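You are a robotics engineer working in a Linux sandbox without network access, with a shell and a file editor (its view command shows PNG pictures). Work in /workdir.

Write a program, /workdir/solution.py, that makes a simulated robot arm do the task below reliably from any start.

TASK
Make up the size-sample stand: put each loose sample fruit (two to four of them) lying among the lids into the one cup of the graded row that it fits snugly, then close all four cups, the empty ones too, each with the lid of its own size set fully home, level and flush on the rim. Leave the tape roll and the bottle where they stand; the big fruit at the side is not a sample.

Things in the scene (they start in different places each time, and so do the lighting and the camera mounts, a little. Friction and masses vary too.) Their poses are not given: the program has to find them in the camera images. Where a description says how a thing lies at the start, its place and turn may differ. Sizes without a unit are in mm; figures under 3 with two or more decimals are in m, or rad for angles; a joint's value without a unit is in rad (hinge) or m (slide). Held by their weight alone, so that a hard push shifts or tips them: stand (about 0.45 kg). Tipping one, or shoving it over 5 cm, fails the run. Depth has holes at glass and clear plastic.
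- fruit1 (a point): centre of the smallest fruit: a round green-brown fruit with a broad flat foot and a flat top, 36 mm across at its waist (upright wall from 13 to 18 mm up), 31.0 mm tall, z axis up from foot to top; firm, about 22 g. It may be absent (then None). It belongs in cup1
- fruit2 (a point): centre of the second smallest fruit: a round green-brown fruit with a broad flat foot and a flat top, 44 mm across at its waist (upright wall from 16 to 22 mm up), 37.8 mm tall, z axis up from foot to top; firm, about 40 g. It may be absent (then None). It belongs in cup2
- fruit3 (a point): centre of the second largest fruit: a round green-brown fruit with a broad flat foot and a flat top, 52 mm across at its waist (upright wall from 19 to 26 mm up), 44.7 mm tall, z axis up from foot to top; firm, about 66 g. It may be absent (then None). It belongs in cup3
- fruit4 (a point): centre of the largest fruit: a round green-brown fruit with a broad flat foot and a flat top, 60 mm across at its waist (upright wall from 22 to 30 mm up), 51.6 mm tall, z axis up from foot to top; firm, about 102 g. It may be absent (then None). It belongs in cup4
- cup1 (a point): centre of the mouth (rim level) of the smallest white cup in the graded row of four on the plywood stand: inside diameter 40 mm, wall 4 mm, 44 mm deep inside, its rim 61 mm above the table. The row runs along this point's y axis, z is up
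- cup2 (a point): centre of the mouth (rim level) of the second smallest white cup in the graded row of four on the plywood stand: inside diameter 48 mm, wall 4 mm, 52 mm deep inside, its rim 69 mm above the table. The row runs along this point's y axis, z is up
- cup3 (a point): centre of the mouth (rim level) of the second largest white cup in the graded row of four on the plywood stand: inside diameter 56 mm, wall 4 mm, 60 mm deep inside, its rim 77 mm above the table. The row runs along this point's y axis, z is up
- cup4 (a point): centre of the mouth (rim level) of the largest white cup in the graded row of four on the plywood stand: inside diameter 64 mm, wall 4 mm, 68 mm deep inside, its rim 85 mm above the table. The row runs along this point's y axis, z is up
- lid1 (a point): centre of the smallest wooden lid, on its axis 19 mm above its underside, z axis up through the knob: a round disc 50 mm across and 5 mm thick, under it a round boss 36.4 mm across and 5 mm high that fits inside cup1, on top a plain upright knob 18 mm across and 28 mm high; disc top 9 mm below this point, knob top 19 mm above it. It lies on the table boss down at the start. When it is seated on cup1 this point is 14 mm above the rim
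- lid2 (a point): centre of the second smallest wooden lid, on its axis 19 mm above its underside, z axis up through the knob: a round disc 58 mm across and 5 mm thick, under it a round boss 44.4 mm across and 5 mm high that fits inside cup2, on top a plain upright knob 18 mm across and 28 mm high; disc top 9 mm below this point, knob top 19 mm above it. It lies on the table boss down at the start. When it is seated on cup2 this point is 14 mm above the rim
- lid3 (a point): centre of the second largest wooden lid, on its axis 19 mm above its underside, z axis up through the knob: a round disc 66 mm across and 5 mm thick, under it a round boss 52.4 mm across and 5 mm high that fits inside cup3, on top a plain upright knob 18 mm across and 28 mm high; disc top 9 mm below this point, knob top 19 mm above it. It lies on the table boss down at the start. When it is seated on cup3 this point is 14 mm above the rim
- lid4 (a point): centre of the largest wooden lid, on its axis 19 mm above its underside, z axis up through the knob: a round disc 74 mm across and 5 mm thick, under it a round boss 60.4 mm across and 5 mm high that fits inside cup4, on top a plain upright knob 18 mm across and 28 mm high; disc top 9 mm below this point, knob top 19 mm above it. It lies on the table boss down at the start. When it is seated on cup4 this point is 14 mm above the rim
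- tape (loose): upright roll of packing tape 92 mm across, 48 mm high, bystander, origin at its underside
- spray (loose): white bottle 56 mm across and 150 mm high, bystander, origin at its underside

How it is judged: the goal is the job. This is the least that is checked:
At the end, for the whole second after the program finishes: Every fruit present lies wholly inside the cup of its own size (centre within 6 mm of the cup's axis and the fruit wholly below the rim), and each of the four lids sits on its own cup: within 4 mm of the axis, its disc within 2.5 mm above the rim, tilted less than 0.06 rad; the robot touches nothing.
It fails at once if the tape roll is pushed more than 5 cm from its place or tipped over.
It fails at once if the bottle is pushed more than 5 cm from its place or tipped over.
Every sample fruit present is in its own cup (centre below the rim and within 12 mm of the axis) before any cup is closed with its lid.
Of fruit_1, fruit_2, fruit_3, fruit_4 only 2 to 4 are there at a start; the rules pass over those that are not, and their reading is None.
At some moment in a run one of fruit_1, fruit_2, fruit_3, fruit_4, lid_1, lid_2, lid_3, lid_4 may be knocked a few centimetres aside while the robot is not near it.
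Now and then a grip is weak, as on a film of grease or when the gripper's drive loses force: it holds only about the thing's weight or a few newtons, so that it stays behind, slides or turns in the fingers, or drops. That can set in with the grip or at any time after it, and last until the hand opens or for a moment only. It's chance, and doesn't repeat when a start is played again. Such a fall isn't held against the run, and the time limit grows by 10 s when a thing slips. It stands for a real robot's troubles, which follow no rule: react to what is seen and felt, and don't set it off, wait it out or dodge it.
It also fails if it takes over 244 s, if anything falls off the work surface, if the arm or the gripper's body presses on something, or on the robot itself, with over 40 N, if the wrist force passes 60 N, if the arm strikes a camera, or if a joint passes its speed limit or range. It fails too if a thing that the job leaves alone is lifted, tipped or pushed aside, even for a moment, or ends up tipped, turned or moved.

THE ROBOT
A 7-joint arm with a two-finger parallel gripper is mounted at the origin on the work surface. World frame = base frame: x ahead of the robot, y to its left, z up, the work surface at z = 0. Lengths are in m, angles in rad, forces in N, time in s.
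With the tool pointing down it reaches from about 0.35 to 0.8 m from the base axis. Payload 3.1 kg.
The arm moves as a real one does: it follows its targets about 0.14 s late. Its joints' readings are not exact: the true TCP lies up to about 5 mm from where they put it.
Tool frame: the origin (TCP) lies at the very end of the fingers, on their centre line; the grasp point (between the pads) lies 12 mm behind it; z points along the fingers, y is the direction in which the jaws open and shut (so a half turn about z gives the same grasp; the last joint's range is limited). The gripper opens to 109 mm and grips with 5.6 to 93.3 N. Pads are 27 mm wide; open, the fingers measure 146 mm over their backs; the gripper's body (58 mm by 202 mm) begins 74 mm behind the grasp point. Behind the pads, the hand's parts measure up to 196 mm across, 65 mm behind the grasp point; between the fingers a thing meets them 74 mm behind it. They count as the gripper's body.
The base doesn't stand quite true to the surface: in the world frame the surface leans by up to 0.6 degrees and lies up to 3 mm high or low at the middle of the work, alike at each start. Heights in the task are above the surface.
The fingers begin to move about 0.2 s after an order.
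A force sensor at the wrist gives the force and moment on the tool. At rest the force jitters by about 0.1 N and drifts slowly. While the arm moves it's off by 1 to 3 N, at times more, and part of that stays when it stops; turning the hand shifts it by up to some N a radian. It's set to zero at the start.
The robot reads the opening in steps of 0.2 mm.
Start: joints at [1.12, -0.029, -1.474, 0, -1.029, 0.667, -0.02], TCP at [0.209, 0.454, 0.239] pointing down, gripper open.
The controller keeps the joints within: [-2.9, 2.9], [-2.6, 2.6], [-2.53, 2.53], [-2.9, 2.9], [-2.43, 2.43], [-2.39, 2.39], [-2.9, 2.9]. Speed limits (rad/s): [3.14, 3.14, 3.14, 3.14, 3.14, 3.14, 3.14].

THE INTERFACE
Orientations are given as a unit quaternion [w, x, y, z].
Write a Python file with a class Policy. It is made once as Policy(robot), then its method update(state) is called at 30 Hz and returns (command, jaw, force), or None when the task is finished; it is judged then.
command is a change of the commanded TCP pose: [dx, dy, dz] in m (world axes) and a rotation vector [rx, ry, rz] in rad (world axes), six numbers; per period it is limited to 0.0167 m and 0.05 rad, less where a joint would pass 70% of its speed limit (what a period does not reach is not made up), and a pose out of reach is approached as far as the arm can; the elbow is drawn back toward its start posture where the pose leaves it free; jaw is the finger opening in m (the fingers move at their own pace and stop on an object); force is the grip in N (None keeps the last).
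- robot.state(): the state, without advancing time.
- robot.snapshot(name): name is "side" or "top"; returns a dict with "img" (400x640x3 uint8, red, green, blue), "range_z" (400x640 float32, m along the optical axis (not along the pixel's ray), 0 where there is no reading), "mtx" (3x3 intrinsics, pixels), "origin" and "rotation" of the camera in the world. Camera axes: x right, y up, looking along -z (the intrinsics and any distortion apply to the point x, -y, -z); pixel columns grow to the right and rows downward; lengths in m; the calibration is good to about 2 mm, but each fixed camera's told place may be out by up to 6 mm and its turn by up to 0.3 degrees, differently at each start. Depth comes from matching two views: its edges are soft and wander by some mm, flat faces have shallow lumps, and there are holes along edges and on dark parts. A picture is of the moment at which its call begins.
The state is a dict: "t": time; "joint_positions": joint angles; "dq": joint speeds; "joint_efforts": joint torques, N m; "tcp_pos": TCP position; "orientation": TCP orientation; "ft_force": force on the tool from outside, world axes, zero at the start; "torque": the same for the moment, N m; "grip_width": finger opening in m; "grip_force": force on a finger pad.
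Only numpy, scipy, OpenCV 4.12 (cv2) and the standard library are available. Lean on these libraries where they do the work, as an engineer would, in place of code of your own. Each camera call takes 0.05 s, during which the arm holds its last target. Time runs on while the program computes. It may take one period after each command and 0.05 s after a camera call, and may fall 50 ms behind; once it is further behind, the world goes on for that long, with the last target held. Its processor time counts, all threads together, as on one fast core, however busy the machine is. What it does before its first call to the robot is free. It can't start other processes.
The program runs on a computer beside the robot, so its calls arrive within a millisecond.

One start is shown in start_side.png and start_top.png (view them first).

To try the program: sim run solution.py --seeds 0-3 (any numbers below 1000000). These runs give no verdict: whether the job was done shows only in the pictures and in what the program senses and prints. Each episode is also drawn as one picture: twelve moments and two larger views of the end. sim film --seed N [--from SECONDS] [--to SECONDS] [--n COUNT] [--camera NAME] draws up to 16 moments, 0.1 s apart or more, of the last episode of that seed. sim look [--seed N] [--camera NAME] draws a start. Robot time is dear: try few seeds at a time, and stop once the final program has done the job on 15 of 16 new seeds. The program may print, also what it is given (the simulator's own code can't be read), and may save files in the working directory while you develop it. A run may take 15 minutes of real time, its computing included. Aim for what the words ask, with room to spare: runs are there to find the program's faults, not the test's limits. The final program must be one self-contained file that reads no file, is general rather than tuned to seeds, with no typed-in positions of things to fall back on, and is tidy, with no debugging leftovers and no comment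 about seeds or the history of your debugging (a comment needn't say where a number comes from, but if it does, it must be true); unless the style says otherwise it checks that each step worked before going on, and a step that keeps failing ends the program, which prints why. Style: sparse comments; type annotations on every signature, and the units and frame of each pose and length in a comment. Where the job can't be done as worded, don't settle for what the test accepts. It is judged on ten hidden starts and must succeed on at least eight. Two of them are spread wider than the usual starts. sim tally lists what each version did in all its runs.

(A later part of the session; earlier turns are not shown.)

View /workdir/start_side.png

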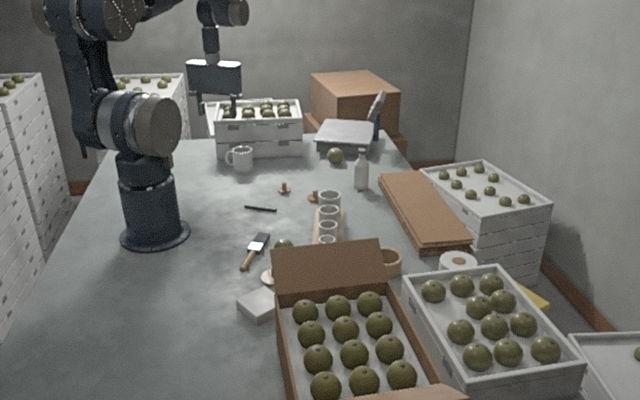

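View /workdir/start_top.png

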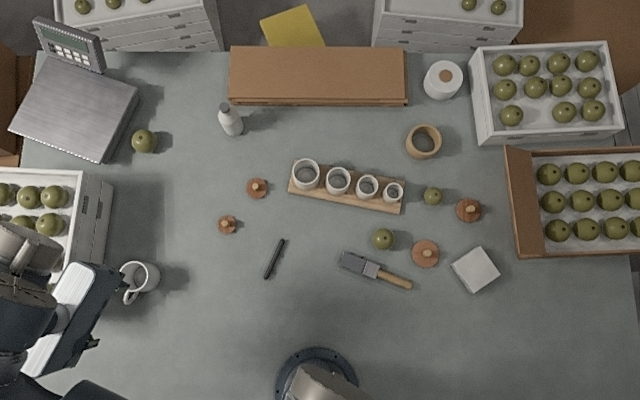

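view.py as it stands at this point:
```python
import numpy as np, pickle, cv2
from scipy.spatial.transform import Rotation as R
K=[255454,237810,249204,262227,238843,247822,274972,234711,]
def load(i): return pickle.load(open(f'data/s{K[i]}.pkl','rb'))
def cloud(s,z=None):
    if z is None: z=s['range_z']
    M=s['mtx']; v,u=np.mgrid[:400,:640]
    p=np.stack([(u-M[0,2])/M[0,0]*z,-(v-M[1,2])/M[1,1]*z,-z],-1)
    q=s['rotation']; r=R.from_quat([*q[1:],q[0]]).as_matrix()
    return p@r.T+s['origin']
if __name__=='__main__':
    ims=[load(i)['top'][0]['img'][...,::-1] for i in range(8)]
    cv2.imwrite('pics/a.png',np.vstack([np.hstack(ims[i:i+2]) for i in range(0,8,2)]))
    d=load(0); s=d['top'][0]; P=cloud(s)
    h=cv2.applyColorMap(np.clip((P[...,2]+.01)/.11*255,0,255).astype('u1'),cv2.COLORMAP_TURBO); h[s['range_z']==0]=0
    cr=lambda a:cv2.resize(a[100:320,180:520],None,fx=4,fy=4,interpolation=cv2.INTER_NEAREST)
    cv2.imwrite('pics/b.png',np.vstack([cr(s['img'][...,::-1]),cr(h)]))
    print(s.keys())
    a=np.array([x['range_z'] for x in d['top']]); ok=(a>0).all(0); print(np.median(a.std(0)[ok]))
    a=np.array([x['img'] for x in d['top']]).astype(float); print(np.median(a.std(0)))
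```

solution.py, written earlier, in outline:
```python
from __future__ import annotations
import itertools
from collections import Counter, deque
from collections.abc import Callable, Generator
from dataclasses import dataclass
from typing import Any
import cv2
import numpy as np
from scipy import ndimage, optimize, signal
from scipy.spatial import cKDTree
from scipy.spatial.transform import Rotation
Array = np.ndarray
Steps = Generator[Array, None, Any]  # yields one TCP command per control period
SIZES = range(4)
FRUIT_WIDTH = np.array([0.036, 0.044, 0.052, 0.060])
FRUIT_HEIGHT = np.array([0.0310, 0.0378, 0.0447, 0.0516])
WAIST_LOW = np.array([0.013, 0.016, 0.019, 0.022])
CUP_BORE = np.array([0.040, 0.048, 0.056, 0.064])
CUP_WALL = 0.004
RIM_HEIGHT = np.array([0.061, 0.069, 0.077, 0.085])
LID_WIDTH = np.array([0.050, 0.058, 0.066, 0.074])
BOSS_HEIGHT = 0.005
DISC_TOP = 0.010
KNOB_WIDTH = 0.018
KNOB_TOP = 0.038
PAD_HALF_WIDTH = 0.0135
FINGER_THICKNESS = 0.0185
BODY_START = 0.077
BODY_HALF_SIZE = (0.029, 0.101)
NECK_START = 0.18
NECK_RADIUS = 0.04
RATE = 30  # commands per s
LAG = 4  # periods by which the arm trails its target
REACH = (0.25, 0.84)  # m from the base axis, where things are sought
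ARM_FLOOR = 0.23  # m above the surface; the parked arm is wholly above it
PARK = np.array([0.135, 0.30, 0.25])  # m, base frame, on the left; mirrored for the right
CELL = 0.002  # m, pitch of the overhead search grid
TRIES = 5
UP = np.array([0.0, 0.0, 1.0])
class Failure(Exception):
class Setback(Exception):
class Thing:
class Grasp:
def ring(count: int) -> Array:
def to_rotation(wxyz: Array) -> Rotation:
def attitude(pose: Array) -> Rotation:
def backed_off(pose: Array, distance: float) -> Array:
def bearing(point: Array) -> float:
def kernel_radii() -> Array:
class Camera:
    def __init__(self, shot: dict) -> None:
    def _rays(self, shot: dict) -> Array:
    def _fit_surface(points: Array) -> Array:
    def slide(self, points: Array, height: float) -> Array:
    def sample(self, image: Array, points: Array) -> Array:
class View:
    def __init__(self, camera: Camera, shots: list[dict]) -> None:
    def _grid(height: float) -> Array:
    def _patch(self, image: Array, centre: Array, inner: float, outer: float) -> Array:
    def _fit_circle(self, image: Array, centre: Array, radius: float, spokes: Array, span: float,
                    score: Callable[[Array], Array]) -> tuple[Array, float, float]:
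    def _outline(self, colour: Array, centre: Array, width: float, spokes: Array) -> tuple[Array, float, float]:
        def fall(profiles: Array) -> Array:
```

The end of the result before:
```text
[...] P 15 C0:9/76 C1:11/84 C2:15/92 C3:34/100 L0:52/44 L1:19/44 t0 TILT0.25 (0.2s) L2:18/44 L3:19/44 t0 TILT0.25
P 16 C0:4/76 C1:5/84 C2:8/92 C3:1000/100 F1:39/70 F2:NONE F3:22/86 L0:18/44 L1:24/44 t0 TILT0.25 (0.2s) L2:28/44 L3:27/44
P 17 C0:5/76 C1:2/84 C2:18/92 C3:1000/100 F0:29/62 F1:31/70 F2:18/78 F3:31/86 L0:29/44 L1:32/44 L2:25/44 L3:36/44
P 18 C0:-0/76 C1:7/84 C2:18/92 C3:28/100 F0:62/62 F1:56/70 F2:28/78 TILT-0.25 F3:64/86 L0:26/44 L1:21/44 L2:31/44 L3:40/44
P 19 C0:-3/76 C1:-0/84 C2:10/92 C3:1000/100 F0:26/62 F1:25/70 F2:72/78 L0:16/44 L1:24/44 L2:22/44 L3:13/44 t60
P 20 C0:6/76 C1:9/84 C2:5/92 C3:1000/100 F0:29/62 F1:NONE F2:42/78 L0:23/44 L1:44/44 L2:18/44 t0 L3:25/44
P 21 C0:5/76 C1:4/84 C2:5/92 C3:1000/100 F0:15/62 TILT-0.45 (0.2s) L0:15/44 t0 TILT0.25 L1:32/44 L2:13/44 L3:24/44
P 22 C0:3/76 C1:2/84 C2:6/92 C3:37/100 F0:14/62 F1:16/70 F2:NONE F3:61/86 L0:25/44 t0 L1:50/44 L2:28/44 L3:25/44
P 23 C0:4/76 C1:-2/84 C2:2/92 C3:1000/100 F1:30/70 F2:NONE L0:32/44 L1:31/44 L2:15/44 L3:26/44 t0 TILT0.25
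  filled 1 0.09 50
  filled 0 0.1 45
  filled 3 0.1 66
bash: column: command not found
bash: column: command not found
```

```bash
cd /workdir; awk '/seed/{s=$2} /  F/{print s,$0}' o.txt | tr -s ' ' | awk '!/\[ ?0\.[0-9]+ +-0\.(5[3-9]|6)/' | sort -k1,1n -s ; grep '  L' o.txt | sed 's/\[.* \([0-9.]*\) *\]/\1/' | sort -k4n | tr -s ' '| paste - - - - - -
```

```text
0 F 3 [ 0.419 -0.39 0.025] 55.95 50.48 57.32 0.88 0.24
0 F 0 [ 0.458 -0.297 0.016] 33.71 31.02 34.89 0.94 0.24
0 F 2 [0.481 0.417 0.021] 47.86 42.62 48.71 0.78 0.24
0 F 1 [0.576 0.44 0.019] 39.81 37.55 41.73 0.75 0.23
0 F 3 [0.655 0.475 0.029] 62.94 58.5 65.48 0.72 0.24
1 F 0 [ 0.478 -0.473 0.015] 33.16 29.29 33.61 0.8 0.27
1 F 1 [ 0.483 -0.279 0.019] 41.24 36.89 42.07 0.91 0.28
1 F 2 [0.506 0.014 0.024] 55.38 48.25 55.74 0.88 0.28
1 F 3 [0.678 0.468 0.031] 62.92 60.42 66.59 0.81 0.29
2 F 0 [ 0.463 -0.17 0.015] 34.67 29.75 34.63 0.88 0.26
2 F 3 [0.469 0.112 0.025] 55.71 50.17 57.02 0.84 0.25
2 F 2 [0.471 0.463 0.023] 48.46 45.0 50.39 0.73 0.27
2 F 3 [0.683 0.44 0.031] 63.97 60.48 67.15 0.61 0.26
3 F 0 [ 0.364 -0.26 0.015] 33.73 30.43 34.56 0.97 0.28
3 F 3 [ 0.511 -0.359 0.025] 55.17 50.73 57.08 0.94 0.28
3 F 1 [ 0.536 -0.167 0.018] 39.74 36.12 40.87 0.86 0.28
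3 F 2 [0.549 0.332 0.022] 46.4 43.34 48.4 0.84 0.27
3 F 3 [0.66 0.456 0.027] 61.39 55.39 62.9 0.72 0.28
4 F 0 [0.384 0.234 0.015] 32.69 29.06 33.24 0.98 0.24
4 F 2 [0.445 0.361 0.021] 48.04 42.73 48.86 0.88 0.24
4 F 3 [ 0.476 -0.321 0.026] 56.19 52.01 58.33 0.91 0.24
4 F 1 [ 0.509 -0.421 0.02 ] 41.57 38.34 43.07 0.97 0.25
5 F 3 [ 0.448 -0.475 0.024] 55.38 49.79 56.64 0.86 0.28
5 F 1 [0.457 0.303 0.019] 39.44 37.92 41.77 0.92 0.27
5 F 0 [0.51 0.401 0.013] 31.73 25.81 30.87 0.89 0.26
5 F 2 [ 0.513 -0.281 0.022] 48.69 44.23 50.06 0.92 0.28
5 F 3 [0.627 0.447 0.029] 61.16 58.43 64.55 0.89 0.26
6 F 2 [ 0.375 -0.255 0.022] 49.35 44.36 50.46 0.89 0.21
6 F 0 [0.406 0.266 0.015] 33.31 29.85 34.01 0.91 0.21
6 F 3 [0.514 0.208 0.026] 55.46 51.48 57.66 0.89 0.21
6 F 1 [0.532 0.287 0.018] 40.86 35.37 41.0 0.88 0.21
6 F 3 [0.689 0.453 0.028] 63.13 58.31 65.47 0.8 0.24
7 F 2 [0.424 0.373 0.025] 51.56 49.92 54.8 0.77 0.28
7 F 2 [ 0.478 -0.39 0.021] 47.94 43.77 49.42 0.83 0.3
7 F 0 [ 0.499 -0.258 0.015] 32.21 30.46 33.81 0.86 0.29
7 F 1 [0.63 0.266 0.018] 40.59 36.63 41.59 0.69 0.28
8 F 2 [ 0.457 -0.465 0.022] 48.47 43.41 49.47 0.95 0.27
8 F 3 [0.486 0.434 0.027] 60.75 52.74 61.04 0.64 0.24
8 F 1 [ 0.536 -0.016 0.019] 40.69 37.76 42.3 0.94 0.25
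9 F 2 [0.535 0.081 0.024] 47.67 46.53 50.89 0.84 0.27
9 F 0 [0.604 0.387 0.015] 31.65 29.4 32.92 0.92 0.25
9 F 3 [ 0.647 -0.321 0.024] 55.3 49.06 56.17 0.91 0.27
10 F 2 [0.358 0.435 0.024] 49.36 46.02 51.43 0.61 0.21
10 F 1 [ 0.414 -0.375 0.02 ] 40.55 39.17 43.05 0.88 0.26
10 F 0 [0.481 0.089 0.014] 32.83 27.31 32.3 0.84 0.21
10 F 3 [0.622 0.436 0.029] 60.71 58.27 64.23 0.8 0.23
11 F 2 [ 0.401 -0.288 0.022] 48.45 44.14 49.89 0.95 0.24
11 F 1 [0.549 0.317 0.018] 40.1 35.45 40.66 0.94 0.22
11 F 3 [0.664 0.444 0.029] 62.84 58.71 65.55 0.8 0.24
12 F 3 [0.478 0.444 0.027] 54.3 53.15 58.05 0.75 0.23
12 F 2 [ 0.498 -0.437 0.021] 48.38 43.09 49.25 0.84 0.26
12 F 1 [0.501 0.184 0.021] 39.89 39.43 42.87 0.89 0.23
12 F 3 [0.654 0.433 0.029] 62.13 58.73 65.21 0.86 0.24
13 F 0 [0.519 0.274 0.015] 32.21 29.86 33.47 0.91 0.19
13 F 3 [0.569 0.032 0.026] 54.9 51.21 57.22 0.86 0.22
13 F 2 [0.593 0.33 0.021] 47.04 42.68 48.33 0.8 0.2
14 F 2 [ 0.433 -0.169 0.022] 47.56 43.13 48.85 0.97 0.28
14 F 2 [0.445 0.245 0.025] 53.21 49.4 55.33 0.8 0.25
14 F 0 [0.452 0.077 0.016] 33.18 31.76 35.05 0.88 0.26
14 F 1 [ 0.516 -0.366 0.02 ] 41.04 38.72 43.03 0.94 0.27
14 F 3 [0.643 0.461 0.029] 61.02 58.13 64.31 0.75 0.25
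15 F 0 [ 0.379 -0.295 0.014] 34.78 27.72 33.51 0.91 0.19
15 F 1 [0.384 0.188 0.021] 40.92 39.52 43.44 0.89 0.18
15 F 2 [0.443 0.394 0.022] 47.62 44.2 49.51 0.95 0.19
15 F 3 [ 0.549 -0.092 0.026] 55.07 52.27 57.92 0.73 0.19
16 F 2 [ 0.465 -0.289 0.024] 48.78 45.71 50.97 0.89 0.21
16 F 3 [0.487 0.382 0.025] 55.41 50.6 57.12 0.92 0.21
16 F 1 [0.538 0.033 0.018] 39.87 36.55 41.18 0.91 0.21
16 F 0 [0.556 0.272 0.015] 32.7 30.14 33.88 0.94 0.2
16 F 3 [0.694 0.428 0.028] 63.24 57.46 65.03 0.91 0.22
17 F 0 [ 0.406 -0.206 0.015] 33.56 29.15 33.73 0.91 0.23
17 F 1 [0.41 0.345 0.018] 38.81 36.98 40.9 0.95 0.21
17 F 2 [0.435 0.122 0.023] 47.78 44.98 50.04 0.86 0.22
17 F 3 [0.444 0.222 0.025] 54.44 50.35 56.49 0.81 0.22
17 F 3 [0.621 0.44 0.03 ] 61.83 59.53 65.53 0.84 0.24
18 F 2 [ 0.415 -0.422 0.023] 49.49 45.53 51.21 0.88 0.25
18 F 0 [ 0.459 -0.046 0.014] 34.31 27.82 33.33 0.86 0.24
18 F 1 [ 0.551 -0.237 0.022] 40.88 40.54 44.01 0.77 0.24
18 F 3 [0.551 0.418 0.026] 54.31 51.68 57.2 0.97 0.23
18 F 3 [0.657 0.442 0.028] 62.9 56.92 64.54 0.86 0.24
19 F 2 [ 0.432 -0.035 0.021] 48.8 42.88 49.33 0.91 0.23
19 F 0 [ 0.517 -0.262 0.015] 34.1 29.69 34.31 0.91 0.26
19 F 3 [0.536 0.467 0.026] 54.85 52.82 58.14 0.88 0.2
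19 F 1 [ 0.632 -0.276 0.018] 40.78 36.35 41.52 0.78 0.24
19 F 3 [0.693 0.454 0.028] 63.51 56.71 64.72 0.83 0.21
20 F 0 [0.403 0.165 0.017] 32.2 32.15 34.79 0.75 0.27
20 F 2 [ 0.513 -0.07 0.023] 48.65 45.68 50.88 0.7 0.3
20 F 3 [0.666 0.489 0.029] 65.58 59.1 67.15 0.66 0.29
21 F 3 [0.42 0.173 0.026] 54.77 51.94 57.58 0.91 0.2
21 F 0 [ 0.552 -0.454 0.014] 34.18 28.1 33.43 0.86 0.27
21 F 3 [0.654 0.467 0.03 ] 62.7 59.81 66.12 0.8 0.2
22 F 0 [0.479 0.125 0.016] 34.39 31.74 35.65 0.95 0.27
22 F 2 [0.52 0.449 0.021] 48.62 42.86 49.23 0.83 0.27
22 F 3 [ 0.527 -0.112 0.025] 55.79 50.78 57.42 0.92 0.27
22 F 1 [ 0.531 -0.282 0.019] 41.55 38.55 43.19 0.97 0.27
22 F 3 [0.677 0.456 0.029] 63.92 59.09 66.31 0.81 0.29
23 F 2 [0.47 0.25 0.023] 47.27 45.2 49.91 0.92 0.23
23 F 1 [0.551 0.109 0.018] 40.86 35.86 41.28 0.98 0.24
23 F 3 [0.631 0.448 0.031] 62.34 60.35 66.26 0.94 0.25
 L 1 56.88 26.59 0.97	 L 2 67.57 27.22 0.73	 L 0 49.57 29.18 0.97	 L 2 67.62 29.67 0.83	 L 3 74.43 29.69 0.98	 L 2 67.26 29.75 0.77
 L 1 56.86 29.76 0.92	 L 1 56.66 29.8 0.95	 L 3 74.58 29.86 0.89	 L 2 66.43 29.87 0.98	 L 3 74.08 30.12 0.94	 L 2 66.59 30.15 0.98
 L 0 49.4 30.23 0.95	 L 2 66.02 30.36 0.97	 L 0 52.39 30.38 0.84	 L 0 50.96 30.56 0.97	 L 2 66.79 30.62 0.92	 L 3 74.57 30.83 0.94
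 L 3 74.47 30.92 0.98	 L 3 76.41 30.94 0.91	 L 3 73.31 30.95 0.83	 L 1 57.74 30.99 0.92	 L 3 74.96 31.0 0.91	 L 0 48.7 31.22 0.97
 L 0 48.66 31.26 0.94	 L 2 65.51 31.3 0.98	 L 0 48.37 31.32 0.94	 L 0 49.38 31.33 0.98	 L 1 56.74 31.33 0.91	 L 0 50.56 31.36 0.88
 L 1 58.53 31.41 0.97	 L 2 65.59 31.6 0.89	 L 3 71.69 31.78 0.97	 L 1 57.89 31.83 0.8	 L 0 50.9 31.85 0.91	 L 0 49.88 31.92 0.91
 L 2 68.0 32.21 0.95	 L 0 48.94 32.26 0.97	 L 2 65.31 32.32 0.92	 L 0 52.31 32.35 0.7	 L 0 49.32 32.37 0.95	 L 2 67.81 32.37 0.81
 L 1 58.0 32.41 0.92	 L 1 56.84 32.57 0.89	 L 0 49.99 32.62 0.8	 L 3 73.31 32.63 0.83	 L 2 66.1 32.67 0.97	 L 0 48.91 32.69 0.91
 L 1 57.17 32.74 0.95	 L 1 59.08 32.78 0.81	 L 0 52.18 32.83 0.89	 L 3 74.85 32.9 0.94	 L 2 66.32 32.95 0.95	 L 1 60.73 33.02 0.86
 L 1 57.51 33.03 1.0	 L 3 75.15 33.14 0.81	 L 3 73.44 33.22 0.77	 L 1 57.14 33.23 0.75	 L 0 48.82 33.3 0.7	 L 3 72.01 33.31 0.94
 L 1 57.72 33.36 0.95	 L 3 73.94 33.4 0.94	 L 2 65.9 33.46 0.94	 L 0 49.97 33.64 0.95	 L 3 75.08 33.65 0.89	 L 1 57.79 33.68 0.83
 L 2 66.31 33.76 0.95	 L 3 72.97 33.89 0.89	 L 2 64.79 33.93 0.94	 L 0 52.29 34.02 0.95	 L 3 74.62 34.05 0.98	 L 2 64.92 34.12 0.91
 L 1 59.69 34.25 0.86	 L 2 66.38 34.38 0.91	 L 0 48.42 34.45 0.88	 L 1 58.38 34.45 0.95	 L 0 52.26 34.5 0.8	 L 1 58.5 34.61 0.88
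 L 3 74.34 34.63 0.92	 L 0 49.56 34.71 0.98	 L 3 74.7 34.81 0.8	 L 1 59.28 34.86 0.86	 L 3 74.63 34.95 0.8	 L 3 73.57 35.02 0.92
 L 3 76.42 35.09 0.94	 L 3 74.39 35.12 0.92	 L 0 51.15 35.17 0.86	 L 1 58.67 35.4 0.91	 L 1 57.93 35.44 0.92	 L 1 57.22 35.55 0.98
 L 2 65.19 35.85 0.94	 L 2 65.58 35.95 0.89	 L 2 67.1 36.17 0.98	 L 2 64.96 36.27 0.94	 L 2 64.79 36.52 0.97	 L 1 59.59 37.02 0.98
```

```bash
cd /workdir; cat > t3.py <<'E'
from solution import *
from view import load
import io,contextlib
def pic(v,t):
    o=v.around(t); a=v.obstacles; im=np.zeros((400,400,3),'u1')
    for p,col in ((a,None),(o,1)):
        p=p[np.argsort(p[:,2])]
        for q in p[np.abs(p[:,:2]-t.foot[:2]).max(1)<.1]:
            c=(70,70,70) if col is None else tuple(int(x) for x in cv2.applyColorMap(np.array([[min(q[2]/.1,1)*255]],'u1'),cv2.COLORMAP_TURBO)[0,0])
            cv2.circle(im,(int(200-(q[1]-t.foot[1])*2000),int(200-(q[0]-t.foot[0])*2000)),2,c,-1)
    cv2.circle(im,(200,200),int(t.width*1000),(255,255,255),1); return im
ims=[]
for i,k in [(2,2),(3,2),(4,2),(7,1),(0,-1),(13,-1),(19,-1),(23,-2)]:
    d=load(i); c=Camera(d['top'][0]); v=View(c,d['top'][:3])
    with contextlib.redirect_stdout(io.StringIO()):
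        if k>=0: t=v.fruits()[k]
        else: s=-k-1; t=Thing(s,v.cups()[s]*[1,1,0],CUP_BORE[s]+.008,RIM_HEIGHT[s])
    ims.append(pic(v,t))
cv2.imwrite('pics/a.png',np.vstack([np.hstack(ims[:4]),np.hstack(ims[4:])]))
E
python3 t3.py
```

View /workdir/pics/a.png

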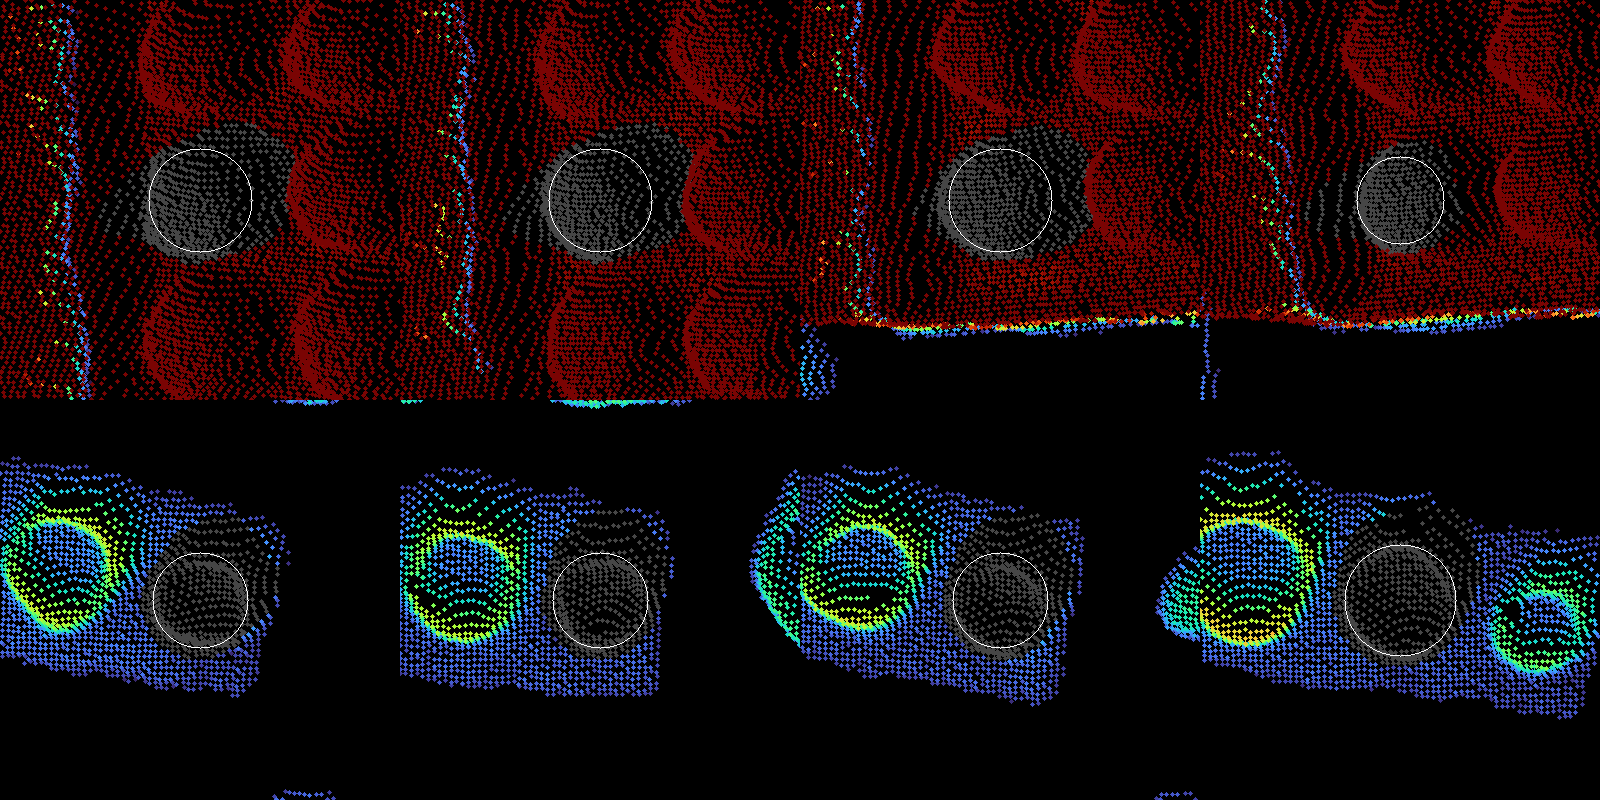

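```bash
cd /workdir; cat > ed.py <<'E'
import sys
def rep(*pairs):
    s=open('solution.py').read()
    for a,b in zip(pairs[::2],pairs[1::2]):
        assert s.count(a)==1,(s.count(a),a)
        s=s.replace(a,b)
    open('solution.py','w').write(s)
def between(a,b,new):
    s=open('solution.py').read(); i=s.index(a); j=s.index(b,i) if b else len(s)
    open('solution.py','w').write(s[:i]+new+s[j:])
E
cat > t4.py <<'E'
from solution import *
from view import load
rows=[]
for i in range(24):
    d=load(i); c=Camera(d['top'][0]); v=View(c,d['top'][:3])
    raw=v.olive*(cv2.GaussianBlur(v.grey,None,1.5)+.02)
    for ce,w in v._spots(v.olive,np.r_[FRUIT_WIDTH,.068],.05):
        top=float(np.percentile(v._patch(v.height,ce,0,.35*w),90))
        if not .018<top<.075: continue
        sp=Rotation.align_vectors([c.origin-ce],[UP])[0].apply(ring(64)); ce=c.slide(ce,top/2)
        c1,w1,s1=v._outline(v.olive,ce,w,sp)
        col=np.median(v._patch(v.olive,c1,0,.35*w1))
        c2,r2=c1,w1/2+.0015
        for span in (.0035,.0025):
            c2,r2,s2=v._fit_circle(np.log(v.grey+.05),c2,r2,sp,span,lambda p:ndimage.gaussian_filter1d(p,5,order=1,mode='nearest'))
        rows.append((round(top*1e3,1),i,c1[:2].round(2),*np.round([w1*1e3,s1,r2*2e3,s2,col],2),((c2-c1)[:2]*1e3).round(1)))
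for r in sorted(rows,key=lambda r:r[5]): print(*r)
E
python3 t4.py
```

```text
20.1 20 [ 0.67 -0.01] 21.85 0.66 28.41 0.58 0.14 [-0.1  0.1]
30.2 19 [ 0.69 -0.07] 27.49 0.55 31.31 0.53 0.11 [2.  0.7]
33.4 1 [ 0.51 -0.39] 25.3 0.61 31.46 0.7 0.09 [-0.6  0.5]
22.6 19 [ 0.67 -0.15] 32.29 0.48 31.73 0.53 0.11 [ 2.9 -2.4]
25.2 23 [ 0.67 -0.08] 30.85 0.44 31.73 0.55 0.11 [-0.2  1.1]
29.4 9 [0.6  0.39] 31.65 0.92 33.32 0.89 0.25 [-0.2 -0.9]
29.1 4 [0.38 0.23] 32.69 0.98 33.58 0.75 0.24 [-0.4 -1.7]
25.8 5 [0.51 0.4 ] 31.73 0.89 34.11 0.77 0.26 [-1.  -1.1]
29.9 6 [0.41 0.27] 33.31 0.91 34.22 0.77 0.21 [ 0.1 -0.8]
30.1 16 [0.56 0.27] 32.7 0.94 34.22 0.8 0.2 [-0.5 -0.5]
29.9 13 [0.52 0.27] 32.21 0.91 34.52 0.84 0.19 [-1.1 -1.4]
31.8 14 [0.45 0.08] 33.12 0.86 35.29 0.66 0.26 [-0.4 -0.8]
31.4 23 [0.68 0.01] 33.19 0.5 35.64 0.61 0.11 [-1.4 -4.1]
27.7 15 [ 0.38 -0.29] 34.78 0.91 36.46 0.77 0.19 [-1.6 -1.3]
30.5 7 [ 0.5  -0.26] 32.21 0.86 38.38 0.92 0.29 [-0.2  1.6]
30.4 3 [ 0.36 -0.26] 33.73 0.97 38.42 0.8 0.28 [0.8 2.7]
31.0 0 [ 0.46 -0.3 ] 33.72 0.94 38.54 0.78 0.24 [0.1 2.8]
18.1 23 [ 0.37 -0.15] 37.53 0.38 38.54 0.62 0.07 [2.3 0.1]
29.3 1 [ 0.48 -0.47] 33.16 0.8 38.79 0.84 0.27 [ 3.6 -0.1]
32.1 20 [0.4  0.16] 32.36 0.77 39.0 0.72 0.27 [0.6 2.3]
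27.3 10 [0.48 0.09] 32.83 0.84 39.06 0.8 0.21 [-0.3  2.6]
37.5 0 [0.58 0.44] 39.81 0.75 39.39 0.8 0.23 [ 1.2 -0.6]
29.7 19 [ 0.52 -0.26] 34.1 0.91 39.47 0.77 0.26 [0.2 2.9]
27.8 18 [ 0.46 -0.05] 34.31 0.86 39.93 0.73 0.24 [1.3 2.6]
29.8 2 [ 0.46 -0.17] 34.67 0.88 39.96 0.88 0.26 [0.2 3. ]
31.7 22 [0.48 0.13] 34.39 0.95 40.41 0.78 0.27 [-2.   1.2]
36.5 16 [0.54 0.03] 39.87 0.91 40.46 0.78 0.21 [-0.9 -0.6]
29.2 17 [ 0.41 -0.21] 33.56 0.91 40.47 0.75 0.23 [-0.7  2.7]
37.0 17 [0.41 0.34] 38.81 0.95 40.58 0.95 0.21 [ 0.4 -1.1]
36.6 7 [0.63 0.27] 40.59 0.69 41.05 0.88 0.28 [ 0.5 -1.9]
37.9 5 [0.46 0.3 ] 39.44 0.92 41.11 0.83 0.27 [-1.3 -1.4]
39.4 12 [0.5  0.18] 39.86 0.89 41.35 0.81 0.23 [-1.4 -0.8]
35.9 23 [0.55 0.11] 40.86 0.98 41.68 0.97 0.24 [-0.1 -0.4]
35.4 6 [0.53 0.29] 40.86 0.88 41.75 0.86 0.21 [ 0.1 -0.8]
39.5 15 [0.38 0.19] 41.02 0.91 41.8 0.88 0.18 [-0.6 -0.8]
35.4 11 [0.55 0.32] 40.1 0.94 42.11 0.75 0.22 [-0.6 -1.1]
36.1 3 [ 0.54 -0.17] 39.74 0.86 42.87 0.7 0.28 [-0.3  0.8]
28.1 21 [ 0.55 -0.45] 34.18 0.86 43.06 0.52 0.27 [-0.  -0.8]
42.6 0 [0.48 0.42] 47.86 0.78 45.9 0.77 0.24 [-0.9 -1.5]
37.8 8 [ 0.54 -0.02] 40.69 0.94 45.92 0.84 0.25 [-0.3  3.3]
36.9 1 [ 0.48 -0.28] 41.24 0.91 46.49 0.67 0.28 [2.2 0.6]
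39.2 10 [ 0.41 -0.38] 40.6 0.83 46.66 0.83 0.26 [-0.1  2.5]
40.5 18 [ 0.55 -0.24] 40.94 0.78 46.69 0.88 0.24 [1.7 3. ]
38.3 4 [ 0.51 -0.42] 41.62 0.95 46.85 0.75 0.25 [0.7 2.1]
38.7 14 [ 0.52 -0.37] 41.02 0.94 47.08 0.75 0.27 [0.9 2.3]
36.3 19 [ 0.63 -0.28] 40.78 0.78 47.37 0.84 0.24 [0.5 3.5]
38.5 22 [ 0.53 -0.28] 41.61 0.97 47.92 0.72 0.27 [-1.7  1.5]
45.2 23 [0.47 0.25] 47.37 0.92 48.34 0.86 0.23 [-0.1 -1. ]
44.2 15 [0.44 0.39] 47.62 0.95 48.44 0.67 0.19 [-0.8  0.2]
43.1 14 [ 0.43 -0.17] 47.56 0.97 48.47 0.91 0.28 [-1.1 -1.5]
45.0 17 [0.43 0.12] 47.75 0.86 48.48 0.86 0.22 [ 0.1 -1. ]
42.7 4 [0.45 0.36] 48.04 0.88 48.57 0.83 0.24 [ 0.1 -1.1]
43.3 3 [0.55 0.33] 46.4 0.84 48.63 0.94 0.27 [-0.1 -1.5]
46.5 9 [0.54 0.08] 47.71 0.83 48.93 0.7 0.27 [-0.8 -2.2]
42.7 13 [0.59 0.33] 47.04 0.8 49.6 0.78 0.2 [-0.4 -0.9]
45.7 16 [ 0.46 -0.29] 48.8 0.89 49.63 0.83 0.21 [-1.5 -0.6]
45.7 20 [ 0.51 -0.07] 48.43 0.72 49.79 0.72 0.3 [-0.6 -1.4]
42.9 19 [ 0.43 -0.04] 48.8 0.91 49.83 0.7 0.23 [ 0.1 -1.7]
43.1 12 [ 0.5  -0.44] 48.38 0.84 53.34 0.8 0.26 [2.7 2. ]
45.0 2 [0.47 0.46] 48.42 0.73 53.37 0.75 0.27 [-3.4 -2.4]
44.2 5 [ 0.51 -0.28] 48.69 0.92 53.64 0.75 0.28 [1.9 1.8]
43.4 8 [ 0.46 -0.46] 48.47 0.95 53.85 0.88 0.27 [-0.5  2.7]
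43.8 7 [ 0.48 -0.39] 47.94 0.83 53.97 0.86 0.3 [0.2 2.5]
44.1 11 [ 0.4  -0.29] 48.45 0.95 54.25 0.8 0.24 [1. 3.]
51.7 18 [0.55 0.42] 54.31 0.97 54.54 0.81 0.23 [-0.9  0.1]
46.0 10 [0.36 0.43] 49.71 0.61 54.57 0.75 0.21 [0.1 0.4]
44.4 6 [ 0.37 -0.26] 49.35 0.89 55.0 0.8 0.21 [-2.   2.3]
45.5 18 [ 0.41 -0.42] 49.47 0.84 55.03 0.73 0.25 [1.8 3. ]
52.8 19 [0.54 0.47] 54.82 0.88 55.04 0.91 0.2 [ 1.  -0.8]
42.9 22 [0.52 0.45] 48.62 0.83 55.08 0.8 0.27 [-2.   2.3]
49.9 7 [0.42 0.37] 51.56 0.77 55.69 0.95 0.28 [-0.1 -2.1]
50.2 2 [0.47 0.11] 55.71 0.84 55.86 0.67 0.25 [ 0.4 -2.3]
49.4 14 [0.44 0.25] 53.21 0.8 55.99 0.95 0.25 [-0.7 -1.3]
53.1 12 [0.48 0.44] 54.32 0.75 56.08 0.77 0.23 [-1.2 -0.8]
49.1 9 [ 0.65 -0.32] 55.3 0.91 56.32 0.78 0.27 [-1.4 -0.8]
51.5 6 [0.51 0.21] 55.46 0.89 56.34 0.94 0.21 [ 1.  -0.8]
50.4 17 [0.44 0.22] 54.44 0.81 56.36 0.94 0.22 [ 0.1 -1.3]
50.6 16 [0.49 0.38] 55.41 0.92 56.63 0.75 0.21 [-0.3 -0.3]
48.2 1 [0.51 0.01] 55.38 0.88 56.71 0.75 0.28 [-2.6 -1.2]
50.8 22 [ 0.53 -0.11] 55.79 0.92 57.01 0.67 0.27 [-0.6 -0.9]
51.2 13 [0.57 0.03] 54.9 0.86 57.08 0.81 0.22 [-0.7 -1. ]
51.9 21 [0.42 0.17] 54.73 0.91 57.21 0.89 0.2 [-0.3 -1. ]
52.3 15 [ 0.55 -0.09] 55.11 0.73 57.3 0.73 0.19 [-1.2 -1.3]
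50.7 3 [ 0.51 -0.36] 55.17 0.94 58.47 0.7 0.28 [0.1 0.6]
50.5 0 [ 0.42 -0.39] 55.95 0.88 60.68 0.84 0.24 [-0.6  2.6]
52.0 4 [ 0.48 -0.32] 56.05 0.92 62.11 0.81 0.24 [0.5 3.1]
58.3 6 [0.69 0.45] 63.13 0.8 62.19 0.8 0.24 [ 1.7 -0.7]
49.8 5 [ 0.45 -0.47] 55.38 0.86 62.33 0.89 0.28 [2.6 2.3]
58.4 15 [0.66 0.48] 63.62 0.72 62.4 0.7 0.15 [ 0.2 -1.8]
60.4 1 [0.68 0.47] 63.07 0.81 62.5 0.62 0.29 [-2.1  0. ]
59.1 22 [0.68 0.46] 63.76 0.83 62.84 0.69 0.29 [ 1.1 -1.3]
56.7 19 [0.69 0.45] 63.51 0.83 62.98 0.64 0.21 [ 0.5 -0.5]
59.5 17 [0.62 0.44] 61.88 0.84 63.15 0.75 0.24 [ 0.8 -0.7]
52.7 8 [0.49 0.43] 60.75 0.66 63.37 0.7 0.24 [0.1 1. ]
58.3 10 [0.62 0.44] 60.71 0.8 63.6 0.84 0.23 [-0.6 -0.7]
58.7 11 [0.66 0.44] 62.86 0.77 63.65 0.75 0.24 [ 0.1 -0.2]
58.5 0 [0.65 0.47] 62.94 0.72 63.7 0.88 0.24 [-0.3 -1.2]
55.4 3 [0.66 0.46] 61.39 0.72 63.72 0.75 0.28 [ 0.1 -1.1]
58.7 12 [0.65 0.43] 62.25 0.83 63.8 0.83 0.24 [-1.  -1.2]
60.5 2 [0.68 0.44] 64.07 0.61 63.92 0.75 0.26 [ 0.6 -1.5]
56.9 18 [0.66 0.44] 62.9 0.86 63.93 0.75 0.24 [-0.1 -0.7]
60.3 23 [0.63 0.45] 62.39 0.94 64.16 0.95 0.25 [-0.2 -0.4]
57.5 16 [0.69 0.43] 63.24 0.91 64.23 0.89 0.22 [-0.6 -0.6]
58.4 5 [0.63 0.45] 61.16 0.89 64.36 0.94 0.26 [-1. -1.]
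58.1 14 [0.64 0.46] 61.02 0.75 64.6 0.83 0.25 [-0.6 -1.1]
59.3 13 [0.67 0.48] 64.09 0.62 65.07 0.61 0.13 [-0.8 -1.8]
59.8 21 [0.65 0.47] 62.8 0.81 65.19 0.78 0.2 [-0.3 -0.7]
59.1 20 [0.67 0.49] 65.55 0.66 70.4 0.8 0.29 [1.4 1.4]
```

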